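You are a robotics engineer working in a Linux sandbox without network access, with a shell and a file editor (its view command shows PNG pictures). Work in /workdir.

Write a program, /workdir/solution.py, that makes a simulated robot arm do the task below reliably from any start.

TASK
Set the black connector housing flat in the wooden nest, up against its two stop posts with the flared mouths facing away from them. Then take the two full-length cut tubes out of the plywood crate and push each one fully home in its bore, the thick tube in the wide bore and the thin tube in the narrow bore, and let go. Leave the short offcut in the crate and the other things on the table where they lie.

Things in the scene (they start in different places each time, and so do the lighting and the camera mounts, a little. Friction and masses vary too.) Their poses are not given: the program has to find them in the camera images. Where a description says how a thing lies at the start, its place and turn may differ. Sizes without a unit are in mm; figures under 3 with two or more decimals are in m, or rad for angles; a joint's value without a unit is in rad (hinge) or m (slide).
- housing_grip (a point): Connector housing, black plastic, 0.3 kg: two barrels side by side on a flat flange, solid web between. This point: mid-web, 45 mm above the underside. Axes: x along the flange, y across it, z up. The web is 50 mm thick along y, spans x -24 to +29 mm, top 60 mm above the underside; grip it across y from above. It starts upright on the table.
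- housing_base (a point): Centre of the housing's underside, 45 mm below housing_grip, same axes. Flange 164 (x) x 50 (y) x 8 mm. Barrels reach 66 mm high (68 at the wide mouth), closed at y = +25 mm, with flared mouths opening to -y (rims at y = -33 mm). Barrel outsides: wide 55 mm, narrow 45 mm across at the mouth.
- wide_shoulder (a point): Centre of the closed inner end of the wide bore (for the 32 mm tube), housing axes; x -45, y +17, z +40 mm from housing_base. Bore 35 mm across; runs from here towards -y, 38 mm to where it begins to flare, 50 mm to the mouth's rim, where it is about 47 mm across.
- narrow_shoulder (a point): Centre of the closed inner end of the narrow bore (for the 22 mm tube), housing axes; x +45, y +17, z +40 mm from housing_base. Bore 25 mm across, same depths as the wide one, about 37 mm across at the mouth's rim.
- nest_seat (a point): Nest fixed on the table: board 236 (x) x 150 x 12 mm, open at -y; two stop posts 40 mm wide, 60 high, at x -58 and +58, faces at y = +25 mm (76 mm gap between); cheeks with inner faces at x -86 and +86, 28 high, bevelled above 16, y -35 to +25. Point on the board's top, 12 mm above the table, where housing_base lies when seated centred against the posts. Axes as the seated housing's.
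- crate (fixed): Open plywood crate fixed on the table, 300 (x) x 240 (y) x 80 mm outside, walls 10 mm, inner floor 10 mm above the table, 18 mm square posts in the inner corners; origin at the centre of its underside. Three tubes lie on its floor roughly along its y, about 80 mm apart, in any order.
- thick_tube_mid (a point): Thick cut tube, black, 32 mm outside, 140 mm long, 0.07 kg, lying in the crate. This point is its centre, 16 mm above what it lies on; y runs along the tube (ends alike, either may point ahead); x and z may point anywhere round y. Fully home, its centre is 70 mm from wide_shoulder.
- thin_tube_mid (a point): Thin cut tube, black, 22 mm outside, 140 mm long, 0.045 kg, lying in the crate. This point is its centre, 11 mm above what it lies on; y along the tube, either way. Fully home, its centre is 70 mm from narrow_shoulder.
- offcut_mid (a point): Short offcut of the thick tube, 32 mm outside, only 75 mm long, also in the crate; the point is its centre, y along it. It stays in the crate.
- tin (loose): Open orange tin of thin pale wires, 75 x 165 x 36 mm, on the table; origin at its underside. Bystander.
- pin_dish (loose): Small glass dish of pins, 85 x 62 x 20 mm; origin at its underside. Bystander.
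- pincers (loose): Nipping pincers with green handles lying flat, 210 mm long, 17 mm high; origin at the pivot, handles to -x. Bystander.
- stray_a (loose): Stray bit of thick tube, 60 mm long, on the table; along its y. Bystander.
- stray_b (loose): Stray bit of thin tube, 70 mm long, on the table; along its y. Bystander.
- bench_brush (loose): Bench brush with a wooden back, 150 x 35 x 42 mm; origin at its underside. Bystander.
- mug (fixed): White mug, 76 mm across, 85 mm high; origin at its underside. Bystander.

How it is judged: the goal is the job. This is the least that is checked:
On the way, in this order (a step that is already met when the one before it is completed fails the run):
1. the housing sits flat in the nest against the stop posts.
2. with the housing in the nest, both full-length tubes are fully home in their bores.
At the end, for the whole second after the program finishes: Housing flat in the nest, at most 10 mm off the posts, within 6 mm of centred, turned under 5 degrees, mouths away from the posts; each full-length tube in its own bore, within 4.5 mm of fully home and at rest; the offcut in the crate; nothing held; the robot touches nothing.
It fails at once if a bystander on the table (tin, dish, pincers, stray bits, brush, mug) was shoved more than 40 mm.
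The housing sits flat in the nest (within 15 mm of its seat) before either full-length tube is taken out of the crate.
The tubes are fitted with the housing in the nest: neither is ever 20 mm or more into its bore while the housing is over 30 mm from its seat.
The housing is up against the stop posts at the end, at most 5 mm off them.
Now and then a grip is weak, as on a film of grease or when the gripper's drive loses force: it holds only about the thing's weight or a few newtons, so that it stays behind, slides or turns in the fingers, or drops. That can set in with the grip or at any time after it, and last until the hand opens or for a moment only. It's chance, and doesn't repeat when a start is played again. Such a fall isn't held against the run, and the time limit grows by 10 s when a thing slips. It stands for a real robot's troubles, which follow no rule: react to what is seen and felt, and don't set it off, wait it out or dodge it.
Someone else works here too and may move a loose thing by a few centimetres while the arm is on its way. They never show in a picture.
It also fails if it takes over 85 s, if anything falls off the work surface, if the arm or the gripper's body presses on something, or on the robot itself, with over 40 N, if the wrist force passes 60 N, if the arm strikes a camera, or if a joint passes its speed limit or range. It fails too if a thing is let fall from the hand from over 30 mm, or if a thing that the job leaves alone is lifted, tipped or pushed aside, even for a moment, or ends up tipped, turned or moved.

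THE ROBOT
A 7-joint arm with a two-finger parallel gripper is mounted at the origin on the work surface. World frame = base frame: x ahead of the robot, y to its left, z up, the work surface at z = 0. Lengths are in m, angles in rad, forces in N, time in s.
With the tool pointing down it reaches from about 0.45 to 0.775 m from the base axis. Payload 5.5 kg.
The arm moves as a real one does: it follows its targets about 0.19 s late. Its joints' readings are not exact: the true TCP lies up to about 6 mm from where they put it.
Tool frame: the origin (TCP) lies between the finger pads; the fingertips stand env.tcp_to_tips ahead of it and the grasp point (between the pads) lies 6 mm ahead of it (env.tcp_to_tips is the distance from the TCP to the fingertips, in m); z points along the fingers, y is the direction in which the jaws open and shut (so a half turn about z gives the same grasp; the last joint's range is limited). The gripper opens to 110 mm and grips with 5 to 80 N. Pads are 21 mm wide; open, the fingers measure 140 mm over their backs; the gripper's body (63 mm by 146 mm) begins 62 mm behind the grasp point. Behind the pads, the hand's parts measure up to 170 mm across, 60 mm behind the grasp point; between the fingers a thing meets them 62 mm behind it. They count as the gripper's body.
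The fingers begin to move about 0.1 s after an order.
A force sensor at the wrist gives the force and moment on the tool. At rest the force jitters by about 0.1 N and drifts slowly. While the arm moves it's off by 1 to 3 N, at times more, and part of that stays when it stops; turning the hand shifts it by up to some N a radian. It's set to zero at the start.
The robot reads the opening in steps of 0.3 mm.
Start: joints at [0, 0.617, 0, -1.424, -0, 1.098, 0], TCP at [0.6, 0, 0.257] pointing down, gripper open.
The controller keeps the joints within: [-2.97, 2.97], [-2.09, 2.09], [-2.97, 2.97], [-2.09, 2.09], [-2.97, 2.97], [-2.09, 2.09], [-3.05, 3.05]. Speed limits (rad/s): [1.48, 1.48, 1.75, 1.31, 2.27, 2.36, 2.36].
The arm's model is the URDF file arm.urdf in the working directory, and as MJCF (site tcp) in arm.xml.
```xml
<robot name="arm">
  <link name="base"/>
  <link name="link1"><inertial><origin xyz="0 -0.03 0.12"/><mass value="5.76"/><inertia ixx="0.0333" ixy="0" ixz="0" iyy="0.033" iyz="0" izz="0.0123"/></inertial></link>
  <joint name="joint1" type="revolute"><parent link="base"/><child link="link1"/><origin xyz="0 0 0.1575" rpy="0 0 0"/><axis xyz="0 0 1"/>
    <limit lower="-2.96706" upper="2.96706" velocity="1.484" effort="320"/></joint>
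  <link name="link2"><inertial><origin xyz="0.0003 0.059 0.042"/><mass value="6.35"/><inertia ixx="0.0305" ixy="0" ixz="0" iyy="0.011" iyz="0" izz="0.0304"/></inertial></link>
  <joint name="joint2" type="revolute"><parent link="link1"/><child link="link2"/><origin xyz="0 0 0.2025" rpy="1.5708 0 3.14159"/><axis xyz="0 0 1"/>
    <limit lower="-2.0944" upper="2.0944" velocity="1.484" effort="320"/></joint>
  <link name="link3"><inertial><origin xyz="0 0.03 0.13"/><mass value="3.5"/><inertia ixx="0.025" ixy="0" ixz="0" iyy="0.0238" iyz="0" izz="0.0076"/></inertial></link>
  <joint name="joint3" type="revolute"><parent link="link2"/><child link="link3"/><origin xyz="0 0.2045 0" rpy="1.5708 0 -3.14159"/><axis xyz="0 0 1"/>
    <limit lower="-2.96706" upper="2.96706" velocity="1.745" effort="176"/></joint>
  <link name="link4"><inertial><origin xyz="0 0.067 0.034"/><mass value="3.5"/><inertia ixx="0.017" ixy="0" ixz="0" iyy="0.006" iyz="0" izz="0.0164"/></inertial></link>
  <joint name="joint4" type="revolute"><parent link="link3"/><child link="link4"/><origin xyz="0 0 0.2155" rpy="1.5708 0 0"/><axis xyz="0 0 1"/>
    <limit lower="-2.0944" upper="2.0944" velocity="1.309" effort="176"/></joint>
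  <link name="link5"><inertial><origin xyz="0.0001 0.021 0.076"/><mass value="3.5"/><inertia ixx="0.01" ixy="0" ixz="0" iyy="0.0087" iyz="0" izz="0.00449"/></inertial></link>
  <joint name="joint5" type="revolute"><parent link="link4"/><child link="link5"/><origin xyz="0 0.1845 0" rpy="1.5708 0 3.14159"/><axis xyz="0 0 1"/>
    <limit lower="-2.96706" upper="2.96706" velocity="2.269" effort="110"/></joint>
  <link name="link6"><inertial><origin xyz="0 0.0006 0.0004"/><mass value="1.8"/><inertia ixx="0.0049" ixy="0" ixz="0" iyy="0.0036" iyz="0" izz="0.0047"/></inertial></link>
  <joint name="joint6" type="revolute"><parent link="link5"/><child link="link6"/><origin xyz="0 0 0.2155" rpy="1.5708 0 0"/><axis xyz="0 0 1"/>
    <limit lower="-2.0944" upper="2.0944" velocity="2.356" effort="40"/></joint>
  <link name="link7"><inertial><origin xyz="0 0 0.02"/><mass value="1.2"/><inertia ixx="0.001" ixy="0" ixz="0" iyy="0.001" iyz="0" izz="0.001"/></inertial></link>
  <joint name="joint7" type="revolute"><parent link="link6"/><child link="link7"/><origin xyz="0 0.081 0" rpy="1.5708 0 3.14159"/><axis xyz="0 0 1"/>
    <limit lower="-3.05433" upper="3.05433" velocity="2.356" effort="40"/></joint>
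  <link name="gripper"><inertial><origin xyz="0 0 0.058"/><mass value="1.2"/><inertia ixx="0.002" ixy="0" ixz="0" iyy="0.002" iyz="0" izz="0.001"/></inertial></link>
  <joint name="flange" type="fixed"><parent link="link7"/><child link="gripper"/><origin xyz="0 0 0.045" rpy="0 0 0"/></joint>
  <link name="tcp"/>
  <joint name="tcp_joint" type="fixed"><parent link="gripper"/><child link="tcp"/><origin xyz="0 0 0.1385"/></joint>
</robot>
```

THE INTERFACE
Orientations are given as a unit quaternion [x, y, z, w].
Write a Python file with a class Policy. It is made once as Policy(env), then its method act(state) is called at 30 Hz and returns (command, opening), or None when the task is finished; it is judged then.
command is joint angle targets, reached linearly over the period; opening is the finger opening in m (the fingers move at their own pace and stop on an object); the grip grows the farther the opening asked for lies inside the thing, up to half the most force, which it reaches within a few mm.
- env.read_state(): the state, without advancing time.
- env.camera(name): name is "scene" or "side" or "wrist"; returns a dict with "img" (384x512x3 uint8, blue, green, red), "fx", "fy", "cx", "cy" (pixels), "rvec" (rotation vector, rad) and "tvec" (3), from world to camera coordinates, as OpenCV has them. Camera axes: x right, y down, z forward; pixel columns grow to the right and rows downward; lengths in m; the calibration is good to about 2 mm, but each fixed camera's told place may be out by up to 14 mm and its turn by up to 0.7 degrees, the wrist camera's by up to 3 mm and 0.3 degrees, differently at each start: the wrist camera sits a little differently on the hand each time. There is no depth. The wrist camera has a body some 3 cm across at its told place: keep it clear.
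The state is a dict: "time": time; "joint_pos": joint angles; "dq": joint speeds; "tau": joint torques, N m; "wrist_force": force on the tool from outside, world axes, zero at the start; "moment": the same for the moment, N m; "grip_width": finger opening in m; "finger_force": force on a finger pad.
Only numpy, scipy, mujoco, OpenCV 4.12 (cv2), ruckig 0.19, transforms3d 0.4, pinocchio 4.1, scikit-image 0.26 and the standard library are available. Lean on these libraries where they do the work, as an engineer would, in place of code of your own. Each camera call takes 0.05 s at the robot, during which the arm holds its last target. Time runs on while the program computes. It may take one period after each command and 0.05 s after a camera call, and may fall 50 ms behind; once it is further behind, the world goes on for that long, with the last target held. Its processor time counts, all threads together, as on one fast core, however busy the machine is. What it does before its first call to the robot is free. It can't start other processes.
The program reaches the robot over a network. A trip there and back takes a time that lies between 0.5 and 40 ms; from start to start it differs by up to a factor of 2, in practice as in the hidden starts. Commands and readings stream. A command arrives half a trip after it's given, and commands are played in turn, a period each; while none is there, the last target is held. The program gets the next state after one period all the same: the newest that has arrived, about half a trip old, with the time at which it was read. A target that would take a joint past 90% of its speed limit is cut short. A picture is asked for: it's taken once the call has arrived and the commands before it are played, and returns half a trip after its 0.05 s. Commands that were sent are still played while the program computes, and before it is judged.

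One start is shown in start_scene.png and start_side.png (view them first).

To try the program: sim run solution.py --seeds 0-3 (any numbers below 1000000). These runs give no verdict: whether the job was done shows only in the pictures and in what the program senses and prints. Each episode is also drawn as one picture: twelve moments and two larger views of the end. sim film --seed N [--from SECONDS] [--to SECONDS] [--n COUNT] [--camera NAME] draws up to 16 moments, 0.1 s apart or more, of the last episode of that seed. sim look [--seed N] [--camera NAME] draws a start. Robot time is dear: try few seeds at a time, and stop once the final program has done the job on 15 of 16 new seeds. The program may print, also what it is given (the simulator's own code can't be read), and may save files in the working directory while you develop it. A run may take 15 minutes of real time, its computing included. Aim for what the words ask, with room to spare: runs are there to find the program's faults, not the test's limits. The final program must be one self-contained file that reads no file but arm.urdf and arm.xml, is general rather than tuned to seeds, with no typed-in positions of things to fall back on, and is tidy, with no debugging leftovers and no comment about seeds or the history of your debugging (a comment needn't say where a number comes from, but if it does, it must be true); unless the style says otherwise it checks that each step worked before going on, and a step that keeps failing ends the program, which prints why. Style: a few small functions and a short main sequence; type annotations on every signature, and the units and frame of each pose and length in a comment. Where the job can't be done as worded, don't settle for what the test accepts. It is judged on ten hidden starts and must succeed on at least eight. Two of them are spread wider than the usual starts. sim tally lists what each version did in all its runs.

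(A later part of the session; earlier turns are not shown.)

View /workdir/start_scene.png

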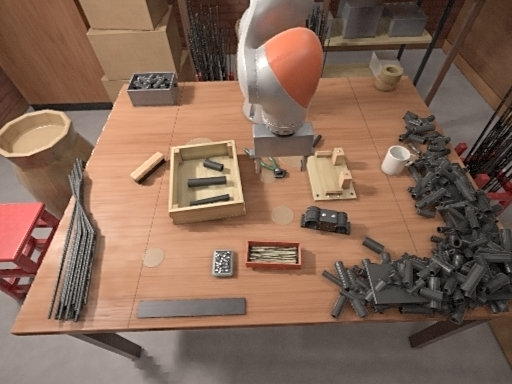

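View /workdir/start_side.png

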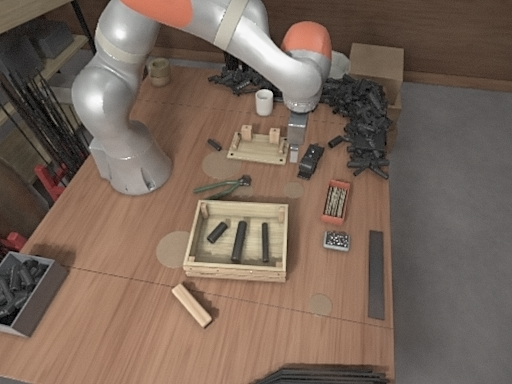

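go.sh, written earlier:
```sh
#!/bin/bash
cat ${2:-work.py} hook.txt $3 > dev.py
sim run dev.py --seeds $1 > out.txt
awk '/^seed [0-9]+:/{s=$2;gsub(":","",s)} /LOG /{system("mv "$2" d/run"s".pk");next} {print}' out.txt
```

```bash
cd /workdir && wc work.py && sed -n 1,420p work.py
```

```bash
cd /workdir && sed -n '421,$p' work.py
```

```bash
cd /workdir && cat go.sh hook.txt inj.txt; ls
```

```text
 1041  7232 55209 work.py
"""Seat the connector housing in its nest, then push the two cut tubes home in its bores.

Lengths are in m, angles in rad, forces in N and times in s, unless a comment says mm or px.
A pose is a 4x4 matrix, in the world frame unless a comment names another.
The hand frame has its origin between the pads, x towards the wrist camera, y along the jaws'
travel and z up the fingers. The housing, nest and tube frames are those of the task.
"""
from __future__ import annotations

import itertools
from collections.abc import Callable, Generator, Sequence
from dataclasses import dataclass
from typing import Any

import cv2
import mujoco
import numpy as np
import ruckig
from scipy.ndimage import map_coordinates
from scipy.optimize import least_squares
from scipy.spatial.transform import Rotation

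Array = np.ndarray
Steps = Generator[tuple[Array, float], None, Any]  # yields (joint targets, opening) each period
inv, norm = np.linalg.inv, np.linalg.norm
MM = 1e-3
PERIOD = 1 / 30


class Failed(Exception):
    """A step keeps failing; the message says why."""


# ---------------------------------------------------------------- geometry

def pose(x: float = 0, y: float = 0, z: float = 0, yaw: float = 0, pitch: float = 0, roll: float = 0) -> Array:
    """Pose from a position (m) and turns (rad) about z, the new y and the new x."""
    out = np.eye(4)
    out[:3, :3] = Rotation.from_euler("ZYX", [yaw, pitch, roll]).as_matrix()
    out[:3, 3] = x, y, z
    return out


def coords(frame: Array) -> Array:
    """The six arguments of pose() that give this pose."""
    return np.r_[frame[:3, 3], Rotation.from_matrix(frame[:3, :3]).as_euler("ZYX")]


def level(frame: Array) -> Array:
    """The pose with its pitch and roll taken out."""
    return pose(*coords(frame)[:4])


def wrap(angle: float) -> float:
    return (angle + np.pi) % (2 * np.pi) - np.pi


def apply(frame: Array, points: Array) -> Array:
    """Points (..., 3; m) given in a frame, expressed in that frame's parent."""
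    return points @ frame[:3, :3].T + frame[:3, 3]


def box(xs: Sequence[float], ys: Sequence[float], zs: Sequence[float]) -> Array:
    """Corners (m) of a box whose extents are given in mm."""
    return MM * np.array(list(itertools.product(xs, ys, zs)), float)


def barrel(x: float, z: float, *rings: tuple[float, float]) -> Array:
    """Points (m) on rings (y, radius) round an axis along y through x, z; arguments in mm."""
    a = np.linspace(0, 2 * np.pi, 40, endpoint=False)
    return MM * np.vstack([np.c_[x + r * np.cos(a), np.full(len(a), y), z + r * np.sin(a)] for y, r in rings])


def finger_boxes(opening: float, thickness: float, length: float) -> list[Array]:
    """Two boxes (hand frame) from the pad faces outwards and the tips upwards; opening in m, sizes in mm."""
    gap = opening / 2 / MM
    return [box((-10.5, 10.5), (s * gap, s * (gap + thickness)), (-13, length - 13)) for s in (1, -1)]


@dataclass(frozen=True)
class Tube:
    name: str
    radius: float  # m
    bore_x: float  # m, its bore's axis in the housing frame

    @property
    def parts(self) -> list[Array]:
        """The tube as it shows in pictures, which is about half a mm inside its stated size."""
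        return [barrel(0, 0, (-69.6, self.radius / MM - 0.6), (69.6, self.radius / MM - 0.6))]

    def at_bore(self, gap: float) -> Array:
        """The tube's pose in the housing frame when it is gap (m) short of home."""
        return pose(self.bore_x, 0.017 - 0.070 - gap, 0.040)

    def sagging(self, gap: float) -> Array:
        """The same once let go: it tilts through the bore's 3 mm of play and rests on the start of the flare."""
        tilt = 0.003 / (0.038 - gap)
        return self.at_bore(gap) @ pose(z=-0.0015 - (0.032 + gap) * tilt, roll=tilt)


TUBES = (Tube("thick tube", 0.016, -0.045), Tube("thin tube", 0.011, 0.045))
# Convex parts of the housing as it shows in pictures (housing frame): flange, web, two barrels, two flares.
HOUSING = [box((-81.6, 81.6), (-24.5, 24.5), (0, 7.5)), box((-24, 29), (-24.5, 24.5), (8, 58.5)),
           barrel(-45, 40, (-21, 24.5), (24.6, 24.5)), barrel(45, 40, (-21, 19.3), (24.6, 19.3)),
           barrel(-45, 40, (-32.6, 27), (-21, 22)), barrel(45, 40, (-32.6, 22), (-21, 17))]
# Bright rivets on the web (housing frame) and screws in the nest (nest frame), measured in wrist pictures.
RIVETS = box((-12.1, 17.05), (0,), (60.3,))
RIVET_DISCS = [rivet + 0.005 * np.array([(np.cos(a), np.sin(a), 0) for a in np.arange(0, 6.2, 0.25)]) for rivet in RIVETS]
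SCREWS = np.vstack([box((-100, 100), (-62, 62), (1,)), box((-106, 106), (-21, 15), (1,)), box((-58, 58), (41,), (61,))])
# Points on the crate's walls (crate frame) and on the nest's cheeks and posts (nest frame).
WALLS = np.vstack([box((-150, -140, 140, 150), range(-120, 121, 5), (0,)), box(range(-150, 151, 5), (-120, -110, 110, 120), (0,)),
                   box((-122, 122), (-92, 92), (0,))])
UPRIGHTS = np.vstack([box((-100, -86, 86, 100), range(-35, 26, 5), (0,)), box(range(-78, 79, 6), (25, 53), (0,))])
BOARD_TOP, CRATE_FLOOR, CRATE_TOP = 0.012, 0.010, 0.080  # m above the table
TIP_DEPTH = 0.013  # m from the hand's origin down to the fingertips
FINGER_THICKNESS, FINGER_GAP = 0.015, 0.006  # m; the gap is left on each side of a tube
WIDE_OPEN, HOUSING_OPENING = 0.110, 0.068  # m between the pads
REACH = (0.43, 0.78)  # m from the base axis, tool pointing down
OVER_ALL = 0.125  # hand height (m) at which the fingers, or a level tube in them, clear everything
DOWN = np.array([0, 0, -1.0])
QUARTER = pose(yaw=np.pi / 2)  # turns the hand's x, and so the camera, towards a frame's +y
WEB_GRIP = pose(0.0025, 0, 0.040)  # the hand in the housing frame, up to a half turn
TRIES = 5


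@dataclass
class Site:
    """What is known of the workplace; poses in the world frame as the arm's joint readings have it."""
    crate: Array
    nest: Array
    housing: Array
    loose: list[Tube]  # the tubes still to be fitted

    @property
    def tube_opening(self) -> float:
        """Finger opening (m) that fits round any loose tube."""
        return 2 * (max(tube.radius for tube in self.loose) + FINGER_GAP)

    def floor(self, points: Array) -> float:
        """Height (m) of the highest of table, nest board and crate floor under any of the world points (n, 3)."""
        def over(frame: Array, half: tuple[float, float]) -> bool:
            return bool(np.any(np.all(np.abs(apply(inv(frame), points)[:, :2]) < half, axis=1)))

        raised = max(BOARD_TOP * over(self.nest, (0.118, 0.075)), CRATE_FLOOR * over(self.crate, (0.150, 0.120)))
        return self.nest[2, 3] - BOARD_TOP + raised

    def fitted_parts(self) -> list[Array]:
        """Convex parts (housing frame) of the housing and the tubes in it."""
        return HOUSING + [apply(tube.at_bore(0), tube.parts[0]) for tube in TUBES if tube not in self.loose]

    def obstacles(self) -> Array:
        """World points (n, 3) on things that the fingers must keep off when they take a tube."""
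        fitted = [apply(tube.at_bore(0), box((-16, 16), range(-70, 71, 5), (0,))) for tube in TUBES if tube not in self.loose]
        return np.vstack([apply(self.crate, WALLS), apply(self.nest, UPRIGHTS),
                          apply(self.housing, np.vstack([*HOUSING, *fitted]))])


# ---------------------------------------------------------------- vision

def relative(image: Array) -> Array:
    """The image scaled so that the wood, which fills most of it, reads about 1."""
    return image / max(float(np.percentile(image[::4, ::4], 70)), 0.01)


class View:
    """One picture with its camera's pose."""

    def __init__(self, shot: dict[str, Any]) -> None:
        self.matrix = np.array([[shot["fx"], 0, shot["cx"]], [0, shot["fy"], shot["cy"]], [0, 0, 1]])
        to_camera = np.eye(4)
        to_camera[:3, :3] = Rotation.from_rotvec(np.ravel(shot["rvec"])).as_matrix()
        to_camera[:3, 3] = np.ravel(shot["tvec"])
        self.camera = inv(to_camera)
        blue, self.green, red = cv2.split(cv2.GaussianBlur(shot["img"].astype(np.float32), (0, 0), 0.7))
        self.bright = relative(red)
        self.warm = relative(red - blue)  # about 1 on lit wood, near 0 on plastic and steel
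        self.tint = relative(cv2.GaussianBlur((red - blue) / (red + 25), (0, 0), 1.5))  # the same, but also 1 in shadow
        self.black = np.clip((0.7 - self.tint) / 0.3, 0, 1) * (self.green < 150) * (self.green < red + 12)
        self.hue = (self.green - blue) / (np.abs(red - blue) + 8)  # higher on plywood than on the table
        self.clear = np.ones(red.shape, np.uint8)  # zero where something is known to be in the way

    def project(self, points: Array) -> Array:
        """World points (..., 3) to px."""
        rays = apply(inv(self.camera), points)
        return (rays[..., :2] / np.maximum(rays[..., 2:], 0.01)) @ self.matrix[:2, :2] + self.matrix[:2, 2]

    def on_plane(self, pixels: Array, z: float) -> Array:
        """World points at height z that are seen at the pixels (n, 2)."""
        rays = np.c_[pixels, np.ones(len(pixels))] @ (self.camera[:3, :3] @ inv(self.matrix)).T
        return self.camera[:3, 3] + rays * (z - self.camera[2, 3]) / rays[:, 2:]

    def paint(self, mask: Array, frame: Array, parts: Sequence[Array], value: int, margin: int) -> None:
        """Fill the outlines of convex parts (given in the frame), grown by margin px."""
        for part in parts:
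            hull = cv2.convexHull(np.rint(self.project(apply(frame, part))).astype(np.int32))
            cv2.fillConvexPoly(mask, hull, value)
            cv2.polylines(mask, [hull], True, value, 2 * margin + 1)

    def ignore(self, frame: Array, parts: Sequence[Array]) -> None:
        """Leave these convex parts (given in the frame) out of later measurements."""
        self.paint(self.clear, frame, parts, 0, 4)


def sample(image: Array, pixels: Array) -> Array:
    """Interpolated values at pixels (..., 2); zero outside the image."""
    return map_coordinates(image, [pixels[..., 1], pixels[..., 0]], order=1, output=np.float32)


def outline(view: View, frame: Array, parts: Sequence[Array]) -> tuple[Array, Array]:
    """Visible points (n, 3; in the frame) on the parts' joint outline, and its outward image normals (n, 2)."""
    points, normals = [], []
    for k, part in enumerate(parts):
        pixels = view.project(apply(frame, part))
        ring = cv2.convexHull(pixels.astype(np.float32), returnPoints=False).ravel()
        ring = np.r_[ring, ring[0]]
        sides = np.diff(pixels[ring], axis=0)
        ends = np.r_[0, np.cumsum(norm(sides, axis=1))]
        marks = np.linspace(0, ends[-1], int(np.clip(ends[-1] / 4, 12, 200)), endpoint=False)
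        spots = np.stack([np.interp(marks, ends, part[ring, i]) for i in range(3)], 1)
        along = sides[np.searchsorted(ends, marks, side="right") - 1]
        free = view.clear.copy()
        view.paint(free, frame, [*parts[:k], *parts[k + 1:]], 0, 1)
        keep = sample(free, view.project(apply(frame, spots))) > 0.99
        points.append(spots[keep])
        normals.append((along[:, ::-1] * [1, -1] / norm(along, axis=1, keepdims=True))[keep])
    return np.vstack(points), np.vstack(normals)


def edge_offsets(image: Array, pixels: Array, normals: Array, window: int) -> tuple[Array, Array]:
    """How far (px) along each normal the image rises most steeply, and how steeply for its level there."""
    offsets = np.arange(-window - 1, window + 1.1, 0.5)
    profile = sample(image, pixels[:, None] + normals[:, None] * offsets[:, None])
    slope = (profile[:, 2:] - profile[:, :-2]) * np.exp(-0.5 * (offsets[1:-1] / (1.5 * window)) ** 2)
    rows, best = np.arange(len(slope)), slope[:, 1:-1].argmax(axis=1) + 1
    left, top, right = (slope[rows, best + k] for k in (-1, 0, 1))
    vertex = np.clip(0.5 * (right - left) / np.maximum(2 * top - left - right, 1e-6), -1, 1)
    return offsets[best + 1] + 0.5 * vertex, top / (np.abs(profile[rows, best + 1]) + 0.3)


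def fit_outline(view: View, start: Array, parts: Sequence[Array], slack: Sequence[float],
                passes: Sequence[tuple[Array, int]], discs: Sequence[Array] = ()) -> tuple[Array, float]:
    """Fit a dark thing, with bright discs on it, to the picture's edges.

    slack is how far the pose is expected to differ from start, as pose() arguments in its own frame;
    each pass is an image and a search window (px). Returns the pose and the share of its outline found.
    """
    change, slack, share = np.zeros(6), np.array(slack), 0.0
    for image, window in passes:
        frame = start @ pose(*change)
        points, normals = outline(view, frame, parts)
        if len(points) < 20:
            return start, 0.0
        count = len(points)
        if discs and image is view.bright:
            rims, outward = outline(view, frame, discs)
            points, normals = np.vstack([points, rims]), np.vstack([normals, -outward])
        seen = view.project(apply(frame, points))
        offsets, strength = edge_offsets(image, seen, normals, window)
        moved = [view.project(apply(start @ pose(*(change + 1e-5 * d)), points)) for d in np.eye(6)]
        jacobian = np.einsum("knj,nj->nk", np.array(moved) - seen, normals) / 1e-5 * slack
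        trust, step = np.clip(strength / 0.06, 0, 1), np.zeros(6)
        for scale in window * np.array([1, 0.5, 0.3, 0.2, 0.2]):
            weighted = jacobian.T * trust / (1 + ((offsets - jacobian @ step) / scale) ** 2) / window ** 2
            step = np.linalg.solve(weighted @ jacobian + np.eye(6), weighted @ offsets - change / slack)
        change = change + step * slack
        share = float(np.mean(((np.abs(offsets - jacobian @ step) < 1.5) & (strength > 0.03))[:count]))
    return start @ pose(*change), share


def find_rectangles(maps: Sequence[tuple[View, Array]], heights: Sequence[float], centre: Array, half: float,
                    size: tuple[float, float], count: int, skip: Array | None = None) -> list[tuple[Array, float]]:
    """Best places (pose with x along size[0], score) for a rectangle that is high inside and low around.

    The thing of this size (m) must show at all the heights (m), the first of which its pose gets. Searches the
    images within half (m) of centre (world x, y) and about the arm's reach, but not in the crate at pose skip.
    """
    cell = half / 70
    axis = cell * np.arange(-70, 71)
    grid = np.dstack([*np.meshgrid(centre[0] + axis, centre[1] + axis), np.full((len(axis),) * 2, heights[0])])
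    layers = np.array([grid + (0, 0, z - heights[0]) for z in heights])
    seen = [[sample(part, view.project(layers)).min(axis=0) for part in (image, view.clear)] for view, image in maps]
    plan = sum(value * clear for value, clear in seen) / np.maximum(sum(clear for _, clear in seen), 1)
    rim = max(0.2 * size[1], 0.012)
    span = int((norm(size) / 2 + rim) / cell) + 1
    u, v = np.meshgrid(*[cell * np.arange(-span, span + 1)] * 2)
    yaws, scores = np.arange(0, np.pi, np.pi / 36), []
    for yaw in yaws:
        beyond = np.maximum(np.abs(u * np.cos(yaw) + v * np.sin(yaw)) - size[0] / 2,
                            np.abs(v * np.cos(yaw) - u * np.sin(yaw)) - size[1] / 2)
        inside = np.clip(0.5 - beyond / cell, 0, 1)
        around = np.clip(0.5 - (beyond - rim) / cell, 0, 1) - inside
        scores.append(cv2.filter2D(plan, -1, (inside / inside.sum() - around / around.sum()).astype(np.float32)))
    best, turn = np.max(scores, axis=0), np.argmax(scores, axis=0)
    best[np.abs(norm(grid[..., :2], axis=2) - np.mean(REACH)) > np.ptp(REACH) / 2 + 0.07] = -1
    if skip is not None:
        best[np.all(np.abs(apply(inv(skip), grid)[..., :2]) < (0.17, 0.14), axis=2)] = -1
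    found = []
    for _ in range(count):
        at = np.unravel_index(best.argmax(), best.shape)
        found.append((pose(*grid[at], yaws[turn[at]]), float(best[at])))
        best[norm(grid - grid[at], axis=2) < 0.4 * size[0]] = -1
    return found


def round_spots(view: View, mask: Array, smallest: float, largest: float) -> Array:
    """Centres (n, 2; px) of the unhidden, roughly round blobs whose diameter (px) lies in the range."""
    _, labels, stats, centres = cv2.connectedComponentsWithStats(mask.astype(np.uint8), connectivity=4)
    short, long, area = stats[:, 2:4].min(axis=1), stats[:, 2:4].max(axis=1), stats[:, 4]
    keep = (short >= smallest) & (long <= largest) & (short > 0.65 * long) & (area > 0.55 * short * long)
    keep[labels[cv2.erode(view.clear, np.ones((3, 3)), borderValue=0) == 0]] = False
    return centres[keep]


def plywood(view: View, area: Array, ranks: tuple[float, float]) -> Array:
    """An image that is near 1 on plywood and 0 on the table.

    ranks are the percentiles at which table and plywood are expected among the world points (n, 3) of area.
    """
    def stretched(image: Array) -> Array:
        image = image * (view.warm > 0.4) * (view.hue < 1.1)
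        values = sample(image, view.project(area))
        low, high = np.percentile(values[values > 0], ranks)
        return np.clip((image - low) / (high - low), 0, 1).astype(np.float32)

    return cv2.morphologyEx(0.7 * stretched(view.hue) + 0.3 * stretched(view.bright), cv2.MORPH_CLOSE, np.ones((9, 9)))


def survey(views: Sequence[View]) -> tuple[Array, Array, list[Array]]:
    """Rough poses, each up to a half turn, of the crate, the nest and what may be the housing, from the fixed cameras."""
    ahead = np.array([np.mean(REACH), 0])
    table = box(range(350, 800, 10), range(-450, 450, 10), (0,))
    wood = [(view, plywood(view, table, (55, 90))) for view in views]
    (crate, crate_score), = find_rectangles(wood, (0, CRATE_TOP), ahead, 0.6, (0.300, 0.240), 1)
    (nest, nest_score), = find_rectangles(wood, (BOARD_TOP,), ahead, 0.6, (0.236, 0.150), 1, crate)
    print("survey", round(crate_score, 2), round(nest_score, 2))  #D
    if min(crate_score, nest_score) < 0.15:
        raise Failed("the fixed cameras do not show both the crate and the nest")
    blacks = find_rectangles([(view, view.black) for view in views], (0.050, 0.010), ahead, 0.5, (0.150, 0.055), 4, crate)
    return crate, nest, [place for place, _ in blacks]


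def see_nest(view: View) -> Array | None:
    """The nest's pose from the pattern of its screws."""
    wood = cv2.medianBlur(np.clip(100 * view.warm, 0, 255).astype(np.uint8), 41) / 100
    spots = round_spots(view, view.warm < 0.55 * wood, 4, 30)
    places = view.on_plane(spots, BOARD_TOP)
    most, nest, pairs = 4, None, None
    for (a, b), (c, d) in itertools.product(itertools.combinations(places, 2), itertools.permutations(SCREWS[:4], 2)):
        if abs(norm(b - a) / norm(d - c) - 1) < 0.05:
            yaw = np.arctan2(*(b - a)[1::-1]) - np.arctan2(*(d - c)[1::-1])
            guess = pose(*(a + b) / 2, yaw) @ pose(*-(c + d) / 2)
            misses = norm(view.project(apply(guess, SCREWS))[:, None] - spots, axis=2)
            hits = misses.min(axis=1) < 9
            if hits.sum() > most:
                most, nest, pairs = hits.sum(), guess, (SCREWS[hits], spots[misses.argmin(axis=1)[hits]])
    if nest is None:
        return None
    fit = least_squares(lambda x: (view.project(apply(nest @ pose(*x), pairs[0])) - pairs[1]).ravel(),
                        np.zeros(4), loss="cauchy", x_scale=MM)
    return nest @ pose(*fit.x)


def see_crate(view: View, rough: Array) -> Array:
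    """The crate's pose, refined from the outer edge of its rim."""
    around = apply(rough, box(range(-200, 201, 10), range(-160, 161, 10), (80,)))
    table = 1 - cv2.GaussianBlur(plywood(view, around, (15, 70)), (0, 0), 1)
    passes = [(table, window) for window in (36, 24, 12, 6, 3)]
    crate, share = max((fit_outline(view, guess, [box((-150, 150), (-120, 120), (0, 80))],
                                    (0.03, 0.03, 1e-5, 0.15, 1e-5, 1e-5), passes)
                        for guess in (rough @ pose(y=-0.012), rough @ pose(y=0.012))), key=lambda fit: fit[1])
    print("crate share", share)  #D
    return crate if share > 0.55 else rough


def fit_housing(view: View, guess: Array, slack: Sequence[float]) -> tuple[Array, float]:
    """The housing's pose and the share of its outline found; slack as in fit_outline.

    The guess stands unless it fits poorly and another pose fits far better.
    """
    passes = [(view.tint, 12), (view.tint, 6), (view.bright, 4), (view.bright, 3), (view.bright, 2)]
    _, as_guessed = fit_outline(view, guess, HOUSING, (0.0003,) * 3 + (0.003,) * 3, passes[-2:], RIVET_DISCS)
    if as_guessed > 0.75:
        return guess, as_guessed
    fitted, share = fit_outline(view, guess, HOUSING, slack, passes, RIVET_DISCS)
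    return (fitted, share) if share > as_guessed + 0.15 else (guess, as_guessed)


def rivet_spots(view: View) -> Array:
    """Centres (n, 2; px) of round spots that are bright on black."""
    ground = cv2.medianBlur(view.green.astype(np.uint8), 71)
    return round_spots(view, (view.green > 1.3 * ground + 5) & (view.warm < 0.4), 8, 55)


def rivet_pairs(view: View) -> list[Array]:
    """Every ordered pair (2, 2; px) of spots that may be the two rivets."""
    return [np.array(pair) for pair in itertools.permutations(rivet_spots(view), 2)]


def housing_from_rivets(view: View, pair: Array, z: float) -> Array:
    """Pose of a level housing, its underside at height z, whose rivets show at a pair of pixels."""
    a, b = view.on_plane(pair, z + RIVETS[0, 2])
    return pose(*(a + b) / 2, np.arctan2(*(b - a)[1::-1])) @ pose(*-RIVETS.mean(axis=0))


def facing_margin(view: View, housing: Array, turned: Array) -> float:
    """How much blacker the picture is where only the first of two housing poses would cover it than the reverse."""
    first, second = np.zeros((2, *view.clear.shape), np.uint8)
    view.paint(first, housing, HOUSING, 1, 0)
    view.paint(second, turned, HOUSING, 1, 0)
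    votes = (first.astype(float) - second) * view.clear
    return float(np.sum(votes * (0.5 - np.clip(view.warm, 0.25, 0.75))) * 4 / max(np.abs(votes).sum(), 1))


def see_housing(view: View, nest: Array) -> Array | None:
    """The upright housing's pose: its rivets place it, its outline tells which way it faces and if it leans."""
    fits = [(None, 0.45)]
    for pair in rivet_pairs(view):
        spacing = norm(np.diff(view.on_plane(pair, 0), axis=0))
        z = view.camera[2, 3] * (1 - norm(RIVETS[1] - RIVETS[0]) / spacing) - RIVETS[0, 2]
        if not -0.015 < z < 0.06:
```

```text
            continue
        z = next((floor for floor in (nest[2, 3], nest[2, 3] - BOARD_TOP) if abs(z - floor) < 0.004), z)
        flat, turned = (housing_from_rivets(view, rivets, z) for rivets in (pair, pair[::-1]))
        fitted, share = fit_housing(view, flat, (0.005, 0.005, 0.006, 0.03, 0.1, 0.1))
        margin = facing_margin(view, flat, turned)
        print("  hfit", round(share, 2), round(margin, 2))  #D
        fits.append((flat if norm(coords(fitted)[4:]) < 0.07 else fitted, share + 0.5 * margin))
    return max(fits, key=lambda fit: fit[1])[0]


def track_housing(view: View, site: Site) -> None:
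    """Update the pose of the housing that stands in the nest, if its rivets are seen."""
    for pair in rivet_pairs(view):
        seen = housing_from_rivets(view, pair, site.nest[2, 3])
        misfit = norm(view.project(apply(seen, RIVETS)) - pair) / norm(pair[1] - pair[0])
        if misfit < 0.03 and np.all(np.abs(coords(inv(site.housing) @ seen)[:4]) < (0.03, 0.05, 0.01, 0.5)):
            site.housing = seen
            print("  tracked", coords(inv(site.nest) @ seen) * 1000)  #D
            return


def fit_tube(view: View, tube: Tube, guess: Array, slack: Sequence[float]) -> tuple[Array, float]:
    """The tube's pose near guess and the share of its outline found; slack as in fit_outline."""
    passes = [(view.tint + view.warm, 14), (view.tint + view.warm, 7), (view.bright, 4), (view.bright, 3), (view.bright, 2)]
    return fit_outline(view, guess, tube.parts, slack, passes)


def black_run(view: View, frame: Array, sense: int) -> tuple[float, bool]:
    """How far (m) black runs from the frame's origin along its y (sense +1 or -1), and if its end is hidden."""
    pixels = view.project(apply(frame, box((0,), sense * np.arange(160), (0,))))
    hidden = sample(view.clear, pixels) < 0.5
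    end = np.argmax((sample(view.tint, pixels) > 0.55) | hidden)
    return MM * end, bool(hidden[end])


def calibrate_mount(view: View, hand: Array, opening: float) -> Array:
    """The wrist camera's true pose in the hand frame, from where the open pads appear."""
    pads = finger_boxes(opening, 3, 26.5)
    points, normals = outline(view, hand, pads)

    def contrast(frame: Array) -> float:
        pixels = view.project(apply(frame, points))
        return np.clip(sample(view.bright, pixels + normals) - sample(view.bright, pixels - normals), -0.2, 0.2).sum()

    shifts = box(*[np.arange(-4, 4.1, 0.8)] * 2, np.arange(-4, 4.1, 2))
    start = max((hand @ pose(*shift) for shift in shifts), key=contrast)
    seen, share = fit_outline(view, start, pads, (0.002, 0.002, 0.002, 0.004, 1e-5, 0.002),
                              [(view.bright, 3), (view.bright, 2), (view.bright, 2)])
    return inv(seen if share > 0.6 else hand) @ view.camera


def fit_lying_tube(view: View, rough: Array, site: Site) -> Array:
    """Pose of the tube that shows at a rough level pose, lying flat or else propped up at one end."""
    def attempt(tube: Tube, tilt: float) -> tuple[Array, float]:
        low_end = apply(rough, box((0,), (-70 * np.sign(tilt),), (0,)))
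        z = site.floor(low_end) + tube.radius + 0.070 * abs(np.sin(tilt))
        centre = view.on_plane(view.project(rough[None, :3, 3]), z)[0]
        slack = (0.005, 0.008, 0.01, 0.05, 1e-5, 0.12) if tilt else (0.005, 0.005, 0.0003, 0.05, 1e-5, 0.003)
        found, share = fit_tube(view, tube, pose(*centre, coords(rough)[3], 0, tilt), slack)
        return found, share - (0 if not tilt else 0.06 if found[2, 3] > z - 0.070 * abs(np.sin(tilt)) + 0.003 else 1)

    fits = [attempt(tube, 0) for tube in site.loose]
    if max(share for _, share in fits) < 0.92:
        fits += [attempt(tube, tilt) for tube in site.loose for tilt in (-0.4, -0.17, 0.17, 0.4)]
    print("  lying", *[round(f[1], 2) for f in fits], coords(max(fits, key=lambda fit: fit[1])[0]) * 1000)  #D
    return max(fits, key=lambda fit: fit[1])[0]


def see_lying_tube(view: View, near: Array, half: float, site: Site) -> Array | None:
    """Pose of a loose full-length tube, thick or thin, that lies within half (m) of the pose near."""
    view.ignore(site.housing, site.fitted_parts())
    z = site.floor(near[None, :3, 3]) + 0.014
    for place, score in find_rectangles([(view, view.black)], (z,), near[:2, 3], half, (0.140, 0.024), 4):
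        (ahead, ahead_hidden), (behind, behind_hidden) = (black_run(view, place @ QUARTER, sense) for sense in (1, -1))
        print("  cand", round(score, 2), round(ahead + behind, 3), ahead_hidden, behind_hidden)  #D
        if score > 0.4 and (0.095 if ahead_hidden or behind_hidden else 0.120) < ahead + behind < 0.185:
            middle = ((ahead - behind) / 2 if ahead_hidden == behind_hidden
                      else 0.070 - behind if ahead_hidden else ahead - 0.070)
            return fit_lying_tube(view, place @ QUARTER @ pose(y=middle), site)
    return None


def plan_tube_grasp(view: View, lying: Array, wrist: float, site: Site) -> Array | None:
    """A hand pose on the lying tube, near its middle, with room for the open fingers; wrist is the last joint's angle."""
    others = ((view.tint < 0.6) & (view.clear > 0)).astype(np.uint8)
    view.paint(others, lying, TUBES[0].parts, 0, 8)
    pixels = np.argwhere(cv2.erode(others, np.ones((5, 5))))[::3, ::-1]
    centred = level(handy(lying @ QUARTER, wrist))
    points = apply(inv(centred), np.vstack([view.on_plane(pixels, lying[2, 3]), site.obstacles()]))
    footprint = np.array([0.0105, site.tube_opening / 2 + FINGER_THICKNESS])  # half sizes, hand frame

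    def room(shift: Array) -> float:
        return np.min(np.max(np.abs(points - shift)[:, :2] - footprint, axis=1))

    shifts = box((0, -10, 10, -20, 20, -30, -40), (0, -3, 3), (0,))
    best = max(shifts, key=lambda shift: min(room(shift), 0.005) - 0.05 * abs(shift[0]) - 0.4 * abs(shift[1]))
    print("room", round(room(shifts[0]) * 1000), best * 1000, round(room(best) * 1000))  #D
    if room(best) < -0.004:
        return None
    slope = -np.arcsin(lying[2, 1] * np.sign(lying[:3, 1] @ centred[:3, 0]))
    grasp = leaned(centred @ pose(pitch=slope) @ pose(*best) @ inv(QUARTER), QUARTER) @ QUARTER
    tips = apply(grasp, box((-1e3, 1e3), (-1e3, 0, 1e3), (0,)) * np.r_[footprint + 0.003, 0] - (0, 0, TIP_DEPTH))
    return pose(z=max(site.floor(tips) + 0.003 - tips[:, 2].min(), -0.002)) @ grasp


# ---------------------------------------------------------------- robot

class Robot:
    """Motion, touch and sight for the hand frame."""

    SPEED_LIMITS = np.array([1.48, 1.48, 1.75, 1.31, 2.27, 2.36, 2.36])  # rad/s
    GRIP_STIFFNESS = 36e3  # N of pad force per m that the asked opening lies inside the thing
    LEAD = 0.08  # s by which commands run ahead, to cancel part of the arm's lag

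    def __init__(self, env: Any) -> None:
        self.model = mujoco.MjModel.from_xml_path("arm.xml")
        self.data = mujoco.MjData(self.model)
        self.env = env
        self.state = env.read_state()
        self.tcp_to_hand = pose(z=env.tcp_to_tips - TIP_DEPTH, pitch=np.pi)
        self.joints = np.array(self.state["joint_pos"])  # the present target
        self.opening = WIDE_OPEN
        self.held_width = 0.0  # m across the thing in the hand; zero when empty
        self.told_mount = self.mount = np.eye(4)  # wrist camera in the hand frame: as told, as calibrated

    def hand_at(self, joints: Array) -> Array:
        self.data.qpos[:] = joints
        mujoco.mj_kinematics(self.model, self.data)
        tcp = np.eye(4)
        tcp[:3, :3], tcp[:3, 3] = self.data.site_xmat[0].reshape(3, 3), self.data.site_xpos[0]
        return tcp @ self.tcp_to_hand

    @property
    def hand(self) -> Array:
        """The hand's present target pose."""
        return self.hand_at(self.joints)

    @property
    def dropped(self) -> bool:
        """Whether the pads have lost touch with the thing that they held."""
        return self.held_width > 0 and (self.state["grip_width"] < self.held_width - 0.004 or self.state["finger_force"] < 0.1)

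    def solve(self, goal: Array, seed: Array) -> Array:
        """Joints near seed that put the hand at goal, or as near as they can; joint 3 stays put."""
        joints, jacobian = seed.copy(), np.zeros((6, 7))
        low, high = self.model.jnt_range.T
        for _ in range(20):
            hand = self.hand_at(joints)
            error = np.r_[goal[:3, 3] - hand[:3, 3], cv2.Rodrigues(goal[:3, :3] @ hand[:3, :3].T)[0].ravel()]
            if norm(error) < 2e-5:
                break
            mujoco.mj_comPos(self.model, self.data)
            mujoco.mj_jac(self.model, self.data, jacobian[:3], jacobian[3:], hand[:3, 3].copy(), self.model.nbody - 1)
            jacobian[:, 2] = 0
            step = np.linalg.solve(jacobian.T @ jacobian + 1e-4 * np.eye(7), jacobian.T @ error)
            joints = np.clip(joints + step / max(1, norm(step) / 0.3), low + 0.012, high - 0.012)
        return joints

    def step(self, goal: Array) -> Steps:
        """One period towards a hand pose close by."""
        before, self.joints = self.joints, self.solve(goal, self.joints)
        yield self.joints + (self.joints - before) * self.LEAD / PERIOD, self.opening

    def wait(self, seconds: float) -> Steps:
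        for _ in range(round(seconds / PERIOD)):
            yield self.joints, self.opening

    def halt(self) -> Steps:
        """Stop where the arm has got to."""
        self.joints = np.array(self.state["joint_pos"])
        yield from self.wait(0.15)

    def move(self, goal: Array, speed: float = 0.5, limit: float = 25) -> Steps:
        """Go to a hand pose at up to speed (m/s); False if out of reach, or stopped by a drop or limit (N)."""
        start = self.hand
        path = [self.joints]
        for share in np.linspace(0.125, 1, 8):
            path.append(self.solve(between(start, goal, share), path[-1]))
        if norm((self.hand_at(path[-1]) - goal)[:3, 3]) > 0.002:
            print("a pose is out of reach")
            return False
        slowest = np.max(8 * np.abs(np.diff(path, axis=0)) / (0.7 * self.SPEED_LIMITS))  # s at a steady pace
        length = norm((goal - start)[:3, 3])
        ramp = max(length / 1.5, slowest / 3.5, 1e-4)
        plan, trajectory = ruckig.InputParameter(1), ruckig.Trajectory(1)
        plan.target_position, plan.max_velocity = [1.0], [1 / max(length / speed, slowest, 1e-3)]
        plan.max_acceleration, plan.max_jerk = [1 / ramp], [6 / ramp]
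        ruckig.Ruckig(1).calculate(plan, trajectory)
        tare = self.state["wrist_force"]
        for t in np.arange(PERIOD, trajectory.duration + PERIOD, PERIOD):
            share = trajectory.at_time(min(t, trajectory.duration))[0][0]
            yield from self.step(between(start, goal, share))
            if self.dropped or norm(self.state["wrist_force"] - tare) > limit:
                yield from self.halt()
                return False
        return True

    def rise(self, z: float, speed: float = 0.5) -> Steps:
        """Straight up to hand height z, unless already higher."""
        return (yield from self.move(pose(z=max(z - self.hand[2, 3], 0)) @ self.hand, speed))

    def press(self, direction: Array, travel: float, speed: float, force: float, tare: Array | None = None) -> Steps:
        """Advance along a world unit vector by up to travel (m) at speed (m/s), until force (N) resists.

        Returns the sideways load (world axes) at that moment, or None if nothing resisted.
        tare is the wrist's reading out of contact, if not the present one.
        """
        yield from self.wait(0.1)
        goal, gone = self.hand, 0.0
        tare = self.state["wrist_force"] if tare is None else tare
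        while gone < travel + 0.15 * speed and not self.dropped:
            load = self.state["wrist_force"] - tare
            resisting = -load @ direction
            if resisting > force or norm(load) > 30:
                yield from self.halt()
                return load + resisting * direction
            advance = speed * PERIOD * np.clip(1.3 - norm(load) / force, 0.3, 1)
            goal[:3, 3] += advance * direction * (gone < travel)
            gone += advance
            yield from self.step(goal)
        return None

    def close_on(self, widths: Sequence[float]) -> Steps:
        """Grip hard; returns the index of the width (m) that the fingers stopped on, or None."""
        self.opening = min(widths) - 0.010
        yield from self.wait(0.45)
        misses = np.abs(np.array(widths) - self.state["grip_width"])
        if misses.min() > 0.003:
            return None
        self.held_width = self.state["grip_width"]
        return int(misses.argmin())

    def ease(self, force: float) -> Steps:
        """Slacken the grip to about force (N), so that the pads slide before the stiff arm can overload anything."""
        self.opening = self.state["grip_width"] - force / self.GRIP_STIFFNESS
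        self.opening = min(self.opening, self.held_width + 0.0004)
        yield from self.wait(0.27)
        self.opening += np.clip((self.state["finger_force"] - force) / self.GRIP_STIFFNESS, -0.0003, 0.0003)

    def let_go(self, opening: float) -> Steps:
        """Open the fingers to opening (m) and rise clear."""
        self.opening, self.held_width = opening, 0.0
        yield from self.wait(0.35)
        yield from self.rise(OVER_ALL)

    def calibrate(self) -> None:
        """Find the wrist camera's mount; the arm must be at rest with the hand open and empty."""
        view = View(self.env.camera("wrist"))
        self.told_mount = inv(self.hand) @ view.camera
        self.mount = calibrate_mount(view, self.hand, self.state["grip_width"])

    def look(self) -> Steps:
        """Let the arm settle and return a wrist picture with the hand's own parts marked."""
        yield from self.wait(0.17)
        view = View(self.env.camera("wrist"))
        hand = view.camera @ inv(self.told_mount)
        view.camera = hand @ self.mount
        view.ignore(hand, finger_boxes(self.state["grip_width"], FINGER_THICKNESS / MM, 75))
        view.ignore(hand, [box((-32, 32), (-73, 73), (62, 70))])
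        return view

    def look_from(self, place: Array, z: float) -> Steps:
        """Look down from hand height z over a pose, leaning or moving in or out to stay within reach."""
        x, y, _, yaw = coords(place)[:4]
        hand = leaned(pose(x, y, z, yaw) @ inv(QUARTER), QUARTER) @ QUARTER
        if overreach(hand) > 0:
            scale = np.clip(np.hypot(x, y), *REACH) / np.hypot(x, y)
            hand = pose(scale * x, scale * y, z, yaw)
        yield from self.move(hand)
        return (yield from self.look())


def overreach(hand: Array) -> float:
    """By how much (m) a hand pose puts the wrist's centre too near to the shoulder or too far from it."""
    distance = norm(apply(hand, np.array([0, 0, 0.2705])) - (0, 0, 0.36))
    return max(0.423 - distance, distance - 0.800, 0)


def leaned(frame: Array, hand: Array) -> Array:
    """The frame, turned about its y as little as brings the hand (a pose in that frame) within reach."""
< truncated lines 281-334 >
...B_GRIP @ pose(yaw=np.pi),
               key=lambda option: max(abs(wrist_angle(frame @ option)) for frame in (site.housing, site.nest)))
    robot.opening = HOUSING_OPENING
    for _ in range(TRIES):
        aimed = site.housing @ grip
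        seen = see_housing((yield from robot.look_from(aimed, aimed[2, 3] + 0.075)), site.nest)
        if seen is None:
            return None
        site.housing, grasp = seen, pose(*coords(seen @ grip)[:5])
        print("housing", coords(seen) * 1000)  #D
        if norm((grasp - aimed)[:2, 3]) < 0.006:
            break
    if not ((yield from robot.move(grasp @ pose(z=0.050))) and (yield from robot.move(grasp, 0.12, 8))):
        return None
    if (yield from robot.close_on([0.050])) is None:
        return None
    yield from robot.move(pose(z=0.015) @ grasp, 0.1)
    return (yield from check_housing_held(robot, inv(grip), 0.004))


def check_housing_held(robot: Robot, expected: Array, tolerance: float) -> Steps:
    """The housing's pose in the hand frame, or None if it has slipped more than tolerance (m) from the expected one."""
    view = yield from robot.look()
    if robot.dropped:
        return None
    misses = norm(rivet_spots(view)[:, None] - view.project(apply(robot.hand @ expected, RIVETS)), axis=2)
    print("held px", np.min(misses, initial=99))  #D
    if np.min(misses, initial=np.inf) < 4.5:
        return expected
    seen, share = fit_housing(view, robot.hand @ expected, (0.004, 0.001, 0.004, 0.01, 0.06, 0.01))
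    held = inv(robot.hand) @ seen
    print("held", round(share, 2), coords(inv(expected) @ held) * 1000)  #D
    return held if share > 0.6 and norm((held - expected)[:3, 3]) < tolerance else None


def carry_height(start: Array, end: Array, site: Site) -> float:
    """Height (m) for the housing's underside between two hand poses: low, unless crate or posts are near."""
    footprint = box(range(-86, 87, 12), (-33, 33), (0,))
    swept = np.vstack([apply(between(start, end, share), footprint) for share in np.linspace(0, 1, 20)])
    near_crate = np.all(np.abs(apply(inv(site.crate), swept)[:, :2]) < (0.180, 0.150), axis=1)
    near_posts = np.all(np.abs(apply(inv(site.nest @ pose(y=0.039)), swept)[:, :2]) < (0.085, 0.019), axis=1)
    return site.nest[2, 3] + (0.088 if near_crate.any() or near_posts.any() else 0.050)


def place_housing(robot: Robot, site: Site, held: Array) -> Steps:
    """Carry the housing (held: its pose in the hand frame) to the nest, set it down and slide it to the posts.

    Returns False if it was lost or slipped on the way.
    """
    front = level(site.nest @ pose(y=-0.016) @ inv(held))
    front[2, 3] = carry_height(robot.hand, front, site) - held[2, 3]
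    print("carry", front[2, 3])  #D
    if not ((yield from robot.rise(front[2, 3], 0.25)) and (yield from robot.move(front, 0.16))):
        return False
    yield from robot.ease(16)
    held = yield from check_housing_held(robot, held, 0.014)
    if held is None:
        return False
    down = level(site.nest @ pose(y=-0.003) @ inv(held))
    if not ((yield from robot.move(pose(z=0.036) @ down, 0.2, 10)) and (yield from robot.move(pose(z=0.007) @ down, 0.08, 10))):
        return False
    touched = yield from robot.press(DOWN, 0.012, 0.02, 7)
    print("touch", touched, coords(inv(down) @ robot.hand) * 1000)  #D
    yield from robot.ease(4)
    touched = yield from robot.press(site.nest[:3, 1], 0.006, 0.004, 8)
    print("posts", touched, coords(inv(down) @ robot.hand) * 1000)  #D
    return True


def set_down(robot: Robot, site: Site, lowest: float) -> Steps:
    """Lower what is still in the fingers, if anything, until it rests; the hand stays lowest (m) above the surface."""
    if robot.held_width and (yield from robot.close_on([robot.held_width])) is not None:
        yield from robot.ease(12)
        floor = site.floor(apply(robot.hand, box((-15, 15), (-45, 45), (0,))))
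        yield from robot.press(DOWN, robot.hand[2, 3] - floor - lowest, 0.06, 7)


def seat_housing(robot: Robot, site: Site, places: Sequence[Array]) -> Steps:
    """Bring the housing from one of the places (poses) into the nest."""
    yield from find_housing(robot, site, places)
    for _ in range(TRIES):
        held = yield from pick_housing(robot, site)
        if held is None or not (yield from place_housing(robot, site, held)):
            print("the housing was missed or has slipped")
            yield from set_down(robot, site, 0.032)
        yield from robot.let_go(HOUSING_OPENING)
        yield from find_housing(robot, site, [robot.hand @ QUARTER, site.housing @ QUARTER, site.nest @ QUARTER])
        print("seat", coords(inv(site.nest) @ site.housing) * 1000)  #D
        if is_seated(site):
            return
    raise Failed("the housing would not seat in the nest")


def find_tube(robot: Robot, site: Site, first: Array) -> Steps:
    """A loose tube's pose; looks at first (a pose, y along the tube), then in the crate, then along the table."""
    crate, nest = (np.arctan2(*frame[1::-1, 3]) for frame in (site.crate, site.nest))
    sweep = [pose(yaw=bearing) @ pose(0.58) for bearing in np.linspace(1.2 * crate - 0.2 * nest, nest, 7)]
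    sweep.sort(key=lambda place: norm((place - first)[:2, 3]))
    robot.opening = WIDE_OPEN
    for place in [first, *([] if first is site.crate else [site.crate]), *sweep]:
        view = yield from robot.look_from(handy(place @ QUARTER, robot.joints[6]) @ pose(-0.01), 0.26)
        if place is site.crate:
            site.crate = see_crate(view, site.crate)
            print("crate", coords(inv(place) @ site.crate) * 1000)  #D
        lying = see_lying_tube(view, place, 0.22, site)
        if lying is not None:
            return lying
    raise Failed("cannot find a loose tube")


def pick_tube(robot: Robot, site: Site, lying: Array) -> Steps:
    """Grip the lying tube and lift it clear; returns which it is and its pose in the hand frame, or None."""
    robot.opening = site.tube_opening
    for still in (0.004, 0.0015, 0.0015, 0.0015, 0.0015):
        view = yield from robot.look_from(handy(lying @ QUARTER, robot.joints[6]), OVER_ALL)
        aimed, lying = lying, see_lying_tube(view, lying, 0.1, site)
        if lying is None:
            return None
        if abs((inv(aimed) @ lying)[0, 3]) < still and norm((lying - aimed)[:2, 3]) < 0.025:
            break
    else:
        return None
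    grasp = plan_tube_grasp(view, lying, robot.joints[6], site)
    if grasp is None:
        print("no room for the fingers beside a tube")
        return None
    if not ((yield from robot.move(pose(z=OVER_ALL - 0.01 - grasp[2, 3]) @ grasp)) and (yield from robot.move(grasp, 0.2, 8))):
        return None
    which = yield from robot.close_on([2 * tube.radius for tube in site.loose])
    if which is None:
        return None
    along, _, above = (inv(grasp) @ lying)[:3, 3]
    tube, held = site.loose[which], pose(along, 0, above, -np.pi / 2)
    if not ((yield from draw_from_mouth(robot, site, lying)) and (yield from robot.rise(OVER_ALL + 0.07 * abs(lying[2, 1]), 0.3))):
        return None
    held = yield from check_tube_held(robot, site, tube, held)
    return None if held is None else (tube, held)


def draw_from_mouth(robot: Robot, site: Site, lying: Array) -> Steps:
    """If an end of the gripped tube lies in or under a mouth, draw it back so that lifting can't drag the housing."""
    x, y, _ = max(apply(inv(site.housing) @ lying, box((0,), (-70, 70), (0,))), key=lambda end: end[1])
    if abs(x) > 0.080 or not -0.048 < y < 0.025:
        return True
    yield from robot.ease(16)
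    drawn = yield from robot.move(site.housing @ pose(0, -0.050 - y, 0.001) @ inv(site.housing) @ robot.hand, 0.06, 15)
    return drawn and (yield from robot.close_on([robot.held_width])) is not None


def check_tube_held(robot: Robot, site: Site, tube: Tube, expected: Array) -> Steps:
    """The tube's pose in the hand frame (its +y leading), or None if it is lost or has turned too far."""
    view = yield from robot.look()
    view.ignore(site.housing, HOUSING)
    seen, share = fit_tube(view, tube, robot.hand @ expected, (0.001, 0.005, 0.003, 0.01, 1e-5, 0.015))
    if share < 0.88:
        fits = [fit_tube(view, tube, robot.hand @ expected @ pose(roll=tilt), (0.001, 0.008, 0.005, 0.01, 1e-5, 0.15))
                for tilt in (0, -0.25, 0.25)]
        seen, share = max([(seen, share), *fits], key=lambda fit: fit[1])
    held = inv(robot.hand) @ seen
    print("held", tube.name, round(share, 2), coords(expected) * 1000, coords(held) * 1000)  #D
    return held if share > 0.55 and abs(held[2, 1]) < 0.45 and not robot.dropped else None


def push_home(robot: Robot, site: Site, tube: Tube, held: Array) -> Steps:
    """Push the held tube along its bore until it is home or the fingers near the mouth's rim.

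    Where it catches on the way, the hand backs off and steps the way that the bore pushes it.
    """
    axis = site.housing[:3, 1]
    yield from robot.wait(0.15)
    tare = robot.state["wrist_force"]
    for catches in range(7):
        to_home = -(inv(site.nest @ tube.at_bore(0)) @ robot.hand @ held)[1, 3]
        to_rim = -0.033 - 0.0105 - 0.03 * abs(held[2, 1]) - (inv(site.nest) @ robot.hand)[1, 3]
        travel = min(to_home + 0.003 + 0.001 * catches, to_rim - 0.003)
        sideways = yield from robot.press(axis, travel, 0.03, 12, tare)
        print("insert", sideways, coords(inv(site.housing @ tube.at_bore(0)) @ robot.hand @ held) * 1000)  #D
        if sideways is None or (inv(site.nest @ tube.at_bore(0)) @ robot.hand @ held)[1, 3] > -0.0015:
            return
        yield from robot.move(pose(*(0.0016 * sideways / max(norm(sideways), 1) - 0.001 * axis)) @ robot.hand)


def insert_tube(robot: Robot, site: Site, tube: Tube, held: Array) -> Steps:
    """Carry the tube (held: its pose in the hand frame) to its bore and push it in; False if lost on the way."""
    def hand_for(gap: float, lift: float = 0) -> Array:
        start = leaned(site.housing @ tube.at_bore(0.066), inv(held))
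        return pose(z=lift) @ start @ pose(y=0.066 - gap) @ inv(held)

    if not (yield from robot.move(hand_for(0.025, 0.070), 0.4)):
        return False
    view = yield from robot.look()
    view.ignore(robot.hand @ held, tube.parts)
    track_housing(view, site)
    if norm((site.housing - site.nest)[:3, 3]) > 0.025:
        raise Failed("the housing has left the nest")
    if not ((yield from robot.move(hand_for(0.066, 0.060))) and (yield from robot.move(hand_for(0.066), 0.25, 10))):
        return False
    yield from robot.ease(16)
    for _ in range(TRIES):
        before, held = held, (yield from check_tube_held(robot, site, tube, held))
        if held is None:
            return False
        if norm((held - before) @ [0, 0.070, 0, 1]) < 0.004:
            break
        yield from robot.move(hand_for(0.066), 0.1, 10)
    yield from robot.move(hand_for(0.055), 0.1, 10)
    yield from push_home(robot, site, tube, held)
    return not robot.dropped


def check_bore(robot: Robot, site: Site, tube: Tube) -> Steps:
    """The tube's pose if it is well into its bore, else None."""
    robot.opening = WIDE_OPEN
    view = yield from robot.look_from(site.housing @ pose(y=-0.070) @ QUARTER, 0.16)
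    track_housing(view, site)
    view.ignore(site.housing, HOUSING)
    found, share = max((fit_tube(view, tube, site.housing @ tube.sagging(gap), (0.002, 0.004, 0.0002, 0.03, 1e-5, 0.002))
                        for gap in (0, 0.005, 0.010, 0.015)), key=lambda fit: fit[1])
    offset = (inv(site.housing @ tube.at_bore(0)) @ found)[:3, 3]
    print("bore", tube.name, round(share, 2), coords(inv(site.nest @ tube.at_bore(0)) @ found) * 1000)  #D
    return found if share > 0.7 and np.all(np.abs(offset) < (0.008, 0.020, 0.012)) else None


def finish_tube(robot: Robot, site: Site, tube: Tube) -> Steps:
    """See that the tube is home, gripping and pushing it again if not; False if it is not in its bore at all."""
    for tolerance in (0.002, 0.0025, 0.003, 0.003):
        found = yield from check_bore(robot, site, tube)
        if found is None:
            return False
        if (inv(site.nest @ tube.at_bore(0)) @ found)[1, 3] > -tolerance:
            return True
        print(f"the {tube.name} is not home yet")
        robot.opening = 2 * (tube.radius + FINGER_GAP)
        grasp = leaned(level(found @ pose(y=-0.012)), QUARTER) @ QUARTER
        if ((yield from robot.move(pose(z=0.060) @ grasp)) and (yield from robot.move(grasp, 0.12, 8))
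                and (yield from robot.close_on([2 * tube.radius])) is not None):
            yield from robot.ease(16)
            yield from push_home(robot, site, tube, inv(grasp) @ found)
        yield from robot.let_go(2 * (tube.radius + FINGER_GAP))
    raise Failed(f"the {tube.name} would not go home")


def fit_tubes(robot: Robot, site: Site) -> Steps:
    """Take the loose tubes one by one until both are seen to be home."""
    place = site.crate
    for _ in range(len(TUBES) + TRIES):
        taken = yield from pick_tube(robot, site, (yield from find_tube(robot, site, place)))
        if taken is None or not (yield from insert_tube(robot, site, *taken)):
            print("a tube was missed or has slipped")
            yield from set_down(robot, site, TIP_DEPTH + 0.008)
        place = level(robot.hand @ QUARTER)
        yield from robot.let_go(site.tube_opening)
        if taken is not None and norm((place - site.housing @ taken[0].at_bore(0))[:3, 3]) < 0.06:
            for tube in [tube for tube in TUBES if tube is taken[0] or tube not in site.loose]:
                home = yield from finish_tube(robot, site, tube)
                site.loose = [other for other in site.loose if other is not tube] + ([] if home else [tube])
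            place = place if taken[0] in site.loose else site.crate
        if not site.loose:
            return
    raise Failed("cannot get the tubes into their bores")


def job(robot: Robot) -> Steps:
    """The main sequence."""
    robot.calibrate()
    crate, nest, housings = survey([View(robot.env.camera(name)) for name in ("scene", "side")])
    nest = yield from find_nest(robot, nest)
    site = Site(pose(z=nest[2, 3] - BOARD_TOP) @ crate, nest, housings[0], list(TUBES))
    robot.site = site  #D
    yield from seat_housing(robot, site, housings)
    yield from fit_tubes(robot, site)
    if not is_seated(site):
        raise Failed("the housing has left its seat")
    print("done: the housing is seated and both tubes are home")


class Policy:
    def __init__(self, env: Any) -> None:
        self.robot = Robot(env)
        self.steps = job(self.robot)

    def act(self, state: dict[str, Any]) -> tuple[Array, float] | None:
        self.robot.state = state
        try:
            return next(self.steps, None)
        except Failed as reason:
            print(f"giving up: {reason}")
            return None
```

```text
#!/bin/bash
cat ${2:-work.py} hook.txt $3 > dev.py
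sim run dev.py --seeds $1 > out.txt
awk '/^seed [0-9]+:/{s=$2;gsub(":","",s)} /LOG /{system("mv "$2" d/run"s".pk");next} {print}' out.txt

# ---- dev hooks
import pickle as _pk, os as _os, builtins as _b, traceback as _tb, time as _time
np.set_printoptions(precision=1,suppress=True,linewidth=200)
_L={'views':[],'trace':[],'t':0}
def print(*a): _b.print(f"[{_L['t']:5.1f}|{len(_L['views'])-1}]",*a)
_V=View.__init__
def _vi(s,shot):
    _V(s,shot);_L['views'].append(dict(shot=shot,t=_L['t'],v=s))
View.__init__=_vi
_A=Policy.act
def _act(s,st):
    _L['t']=st['time']
    try: r=_A(s,st)
    except Exception: _b.print(_tb.format_exc());r=None
    R=s.robot
    _L['trace'].append(np.r_[st['time'],R.hand_at(st['joint_pos'])[:3,3],R.hand[:3,3],st['wrist_force'],st['grip_width'],st['finger_force'],st['moment']])
    if st['time']>83.5: r=None
    if r is None:
        for d in _L['views']:
            v=d.pop('v');d['camera']=v.camera;d['clear']=v.clear
        _L['mount']=R.mount;S=getattr(R,'site',None);_L['site']=S and (S.crate,S.nest,S.housing)
        f=f'd/run_{_os.getpid()}_{np.random.randint(99999)}.pk';_pk.dump(_L,open(f,'wb'));_b.print('LOG',f)
    return r
Policy.act=_act

# fault injection: (which grip, seconds after the grip, periods open, extra opening)
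_PLAN={0:[(1,2.9,6,.004)],1:[(2,2.3,6,.004)],2:[(1,2.0,6,.004),(4,3.6,6,.004)],3:[(2,5.6,9,.004)],4:[(3,6.2,9,.004)],5:[(2,5.0,6,.004),(1,1.5,2,.0002)],6:[(3,1.8,6,.004)],7:[(1,3.8,6,.004),(3,3.0,2,.0002)]}
_S={'n':0,'t':None,'k':0,'plan':None}
_A2=Policy.act
def _act2(s,st):
    r=_A2(s,st);R=s.robot
    if r is None: return r
    if _S['plan'] is None:
        while True:
            for k in _PLAN:
                try: _os.close(_os.open(f'd/lock{k}',_os.O_CREAT|_os.O_EXCL));_S['plan']=list(_PLAN[k]);break
                except FileExistsError: pass
            break
        print('PLAN',_S['plan'])
    if R.held_width and _S['t'] is None: _S['t']=st['time'];_S['n']+=1
    if not R.held_width: _S['t']=None
    for p in _S['plan']:
        if _S['t'] is not None and p[0]==_S['n'] and st['time']>_S['t']+p[1]:
            _S['plan'].remove(p);_S['k']=p[2];_S['w']=round(R.held_width/.002+.3)*.002+p[3];print('INJECT',p,R.hand[:3,3]*1000);break
    if _S['k']>0: _S['k']-=1;return r[0],_S['w']
    return r
Policy.act=_act2
arm.urdf
arm.xml
cal.txt
cap.py
cap0.py
core.py
d
dev.py
dv.py
edit1.py
edit2.py
feat.py
g1.py
g2.py
go.sh
hook.txt
inj.txt
inj2.txt
job.txt
m.png
m2.png
out.txt
p1.py
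pics
start_scene.png
start_side.png
step.py
t1.py
t10.py
t2.py
t3.py
t4.py
t5.py
t6.py
t7.py
t8.py
t9.py
work.py
```

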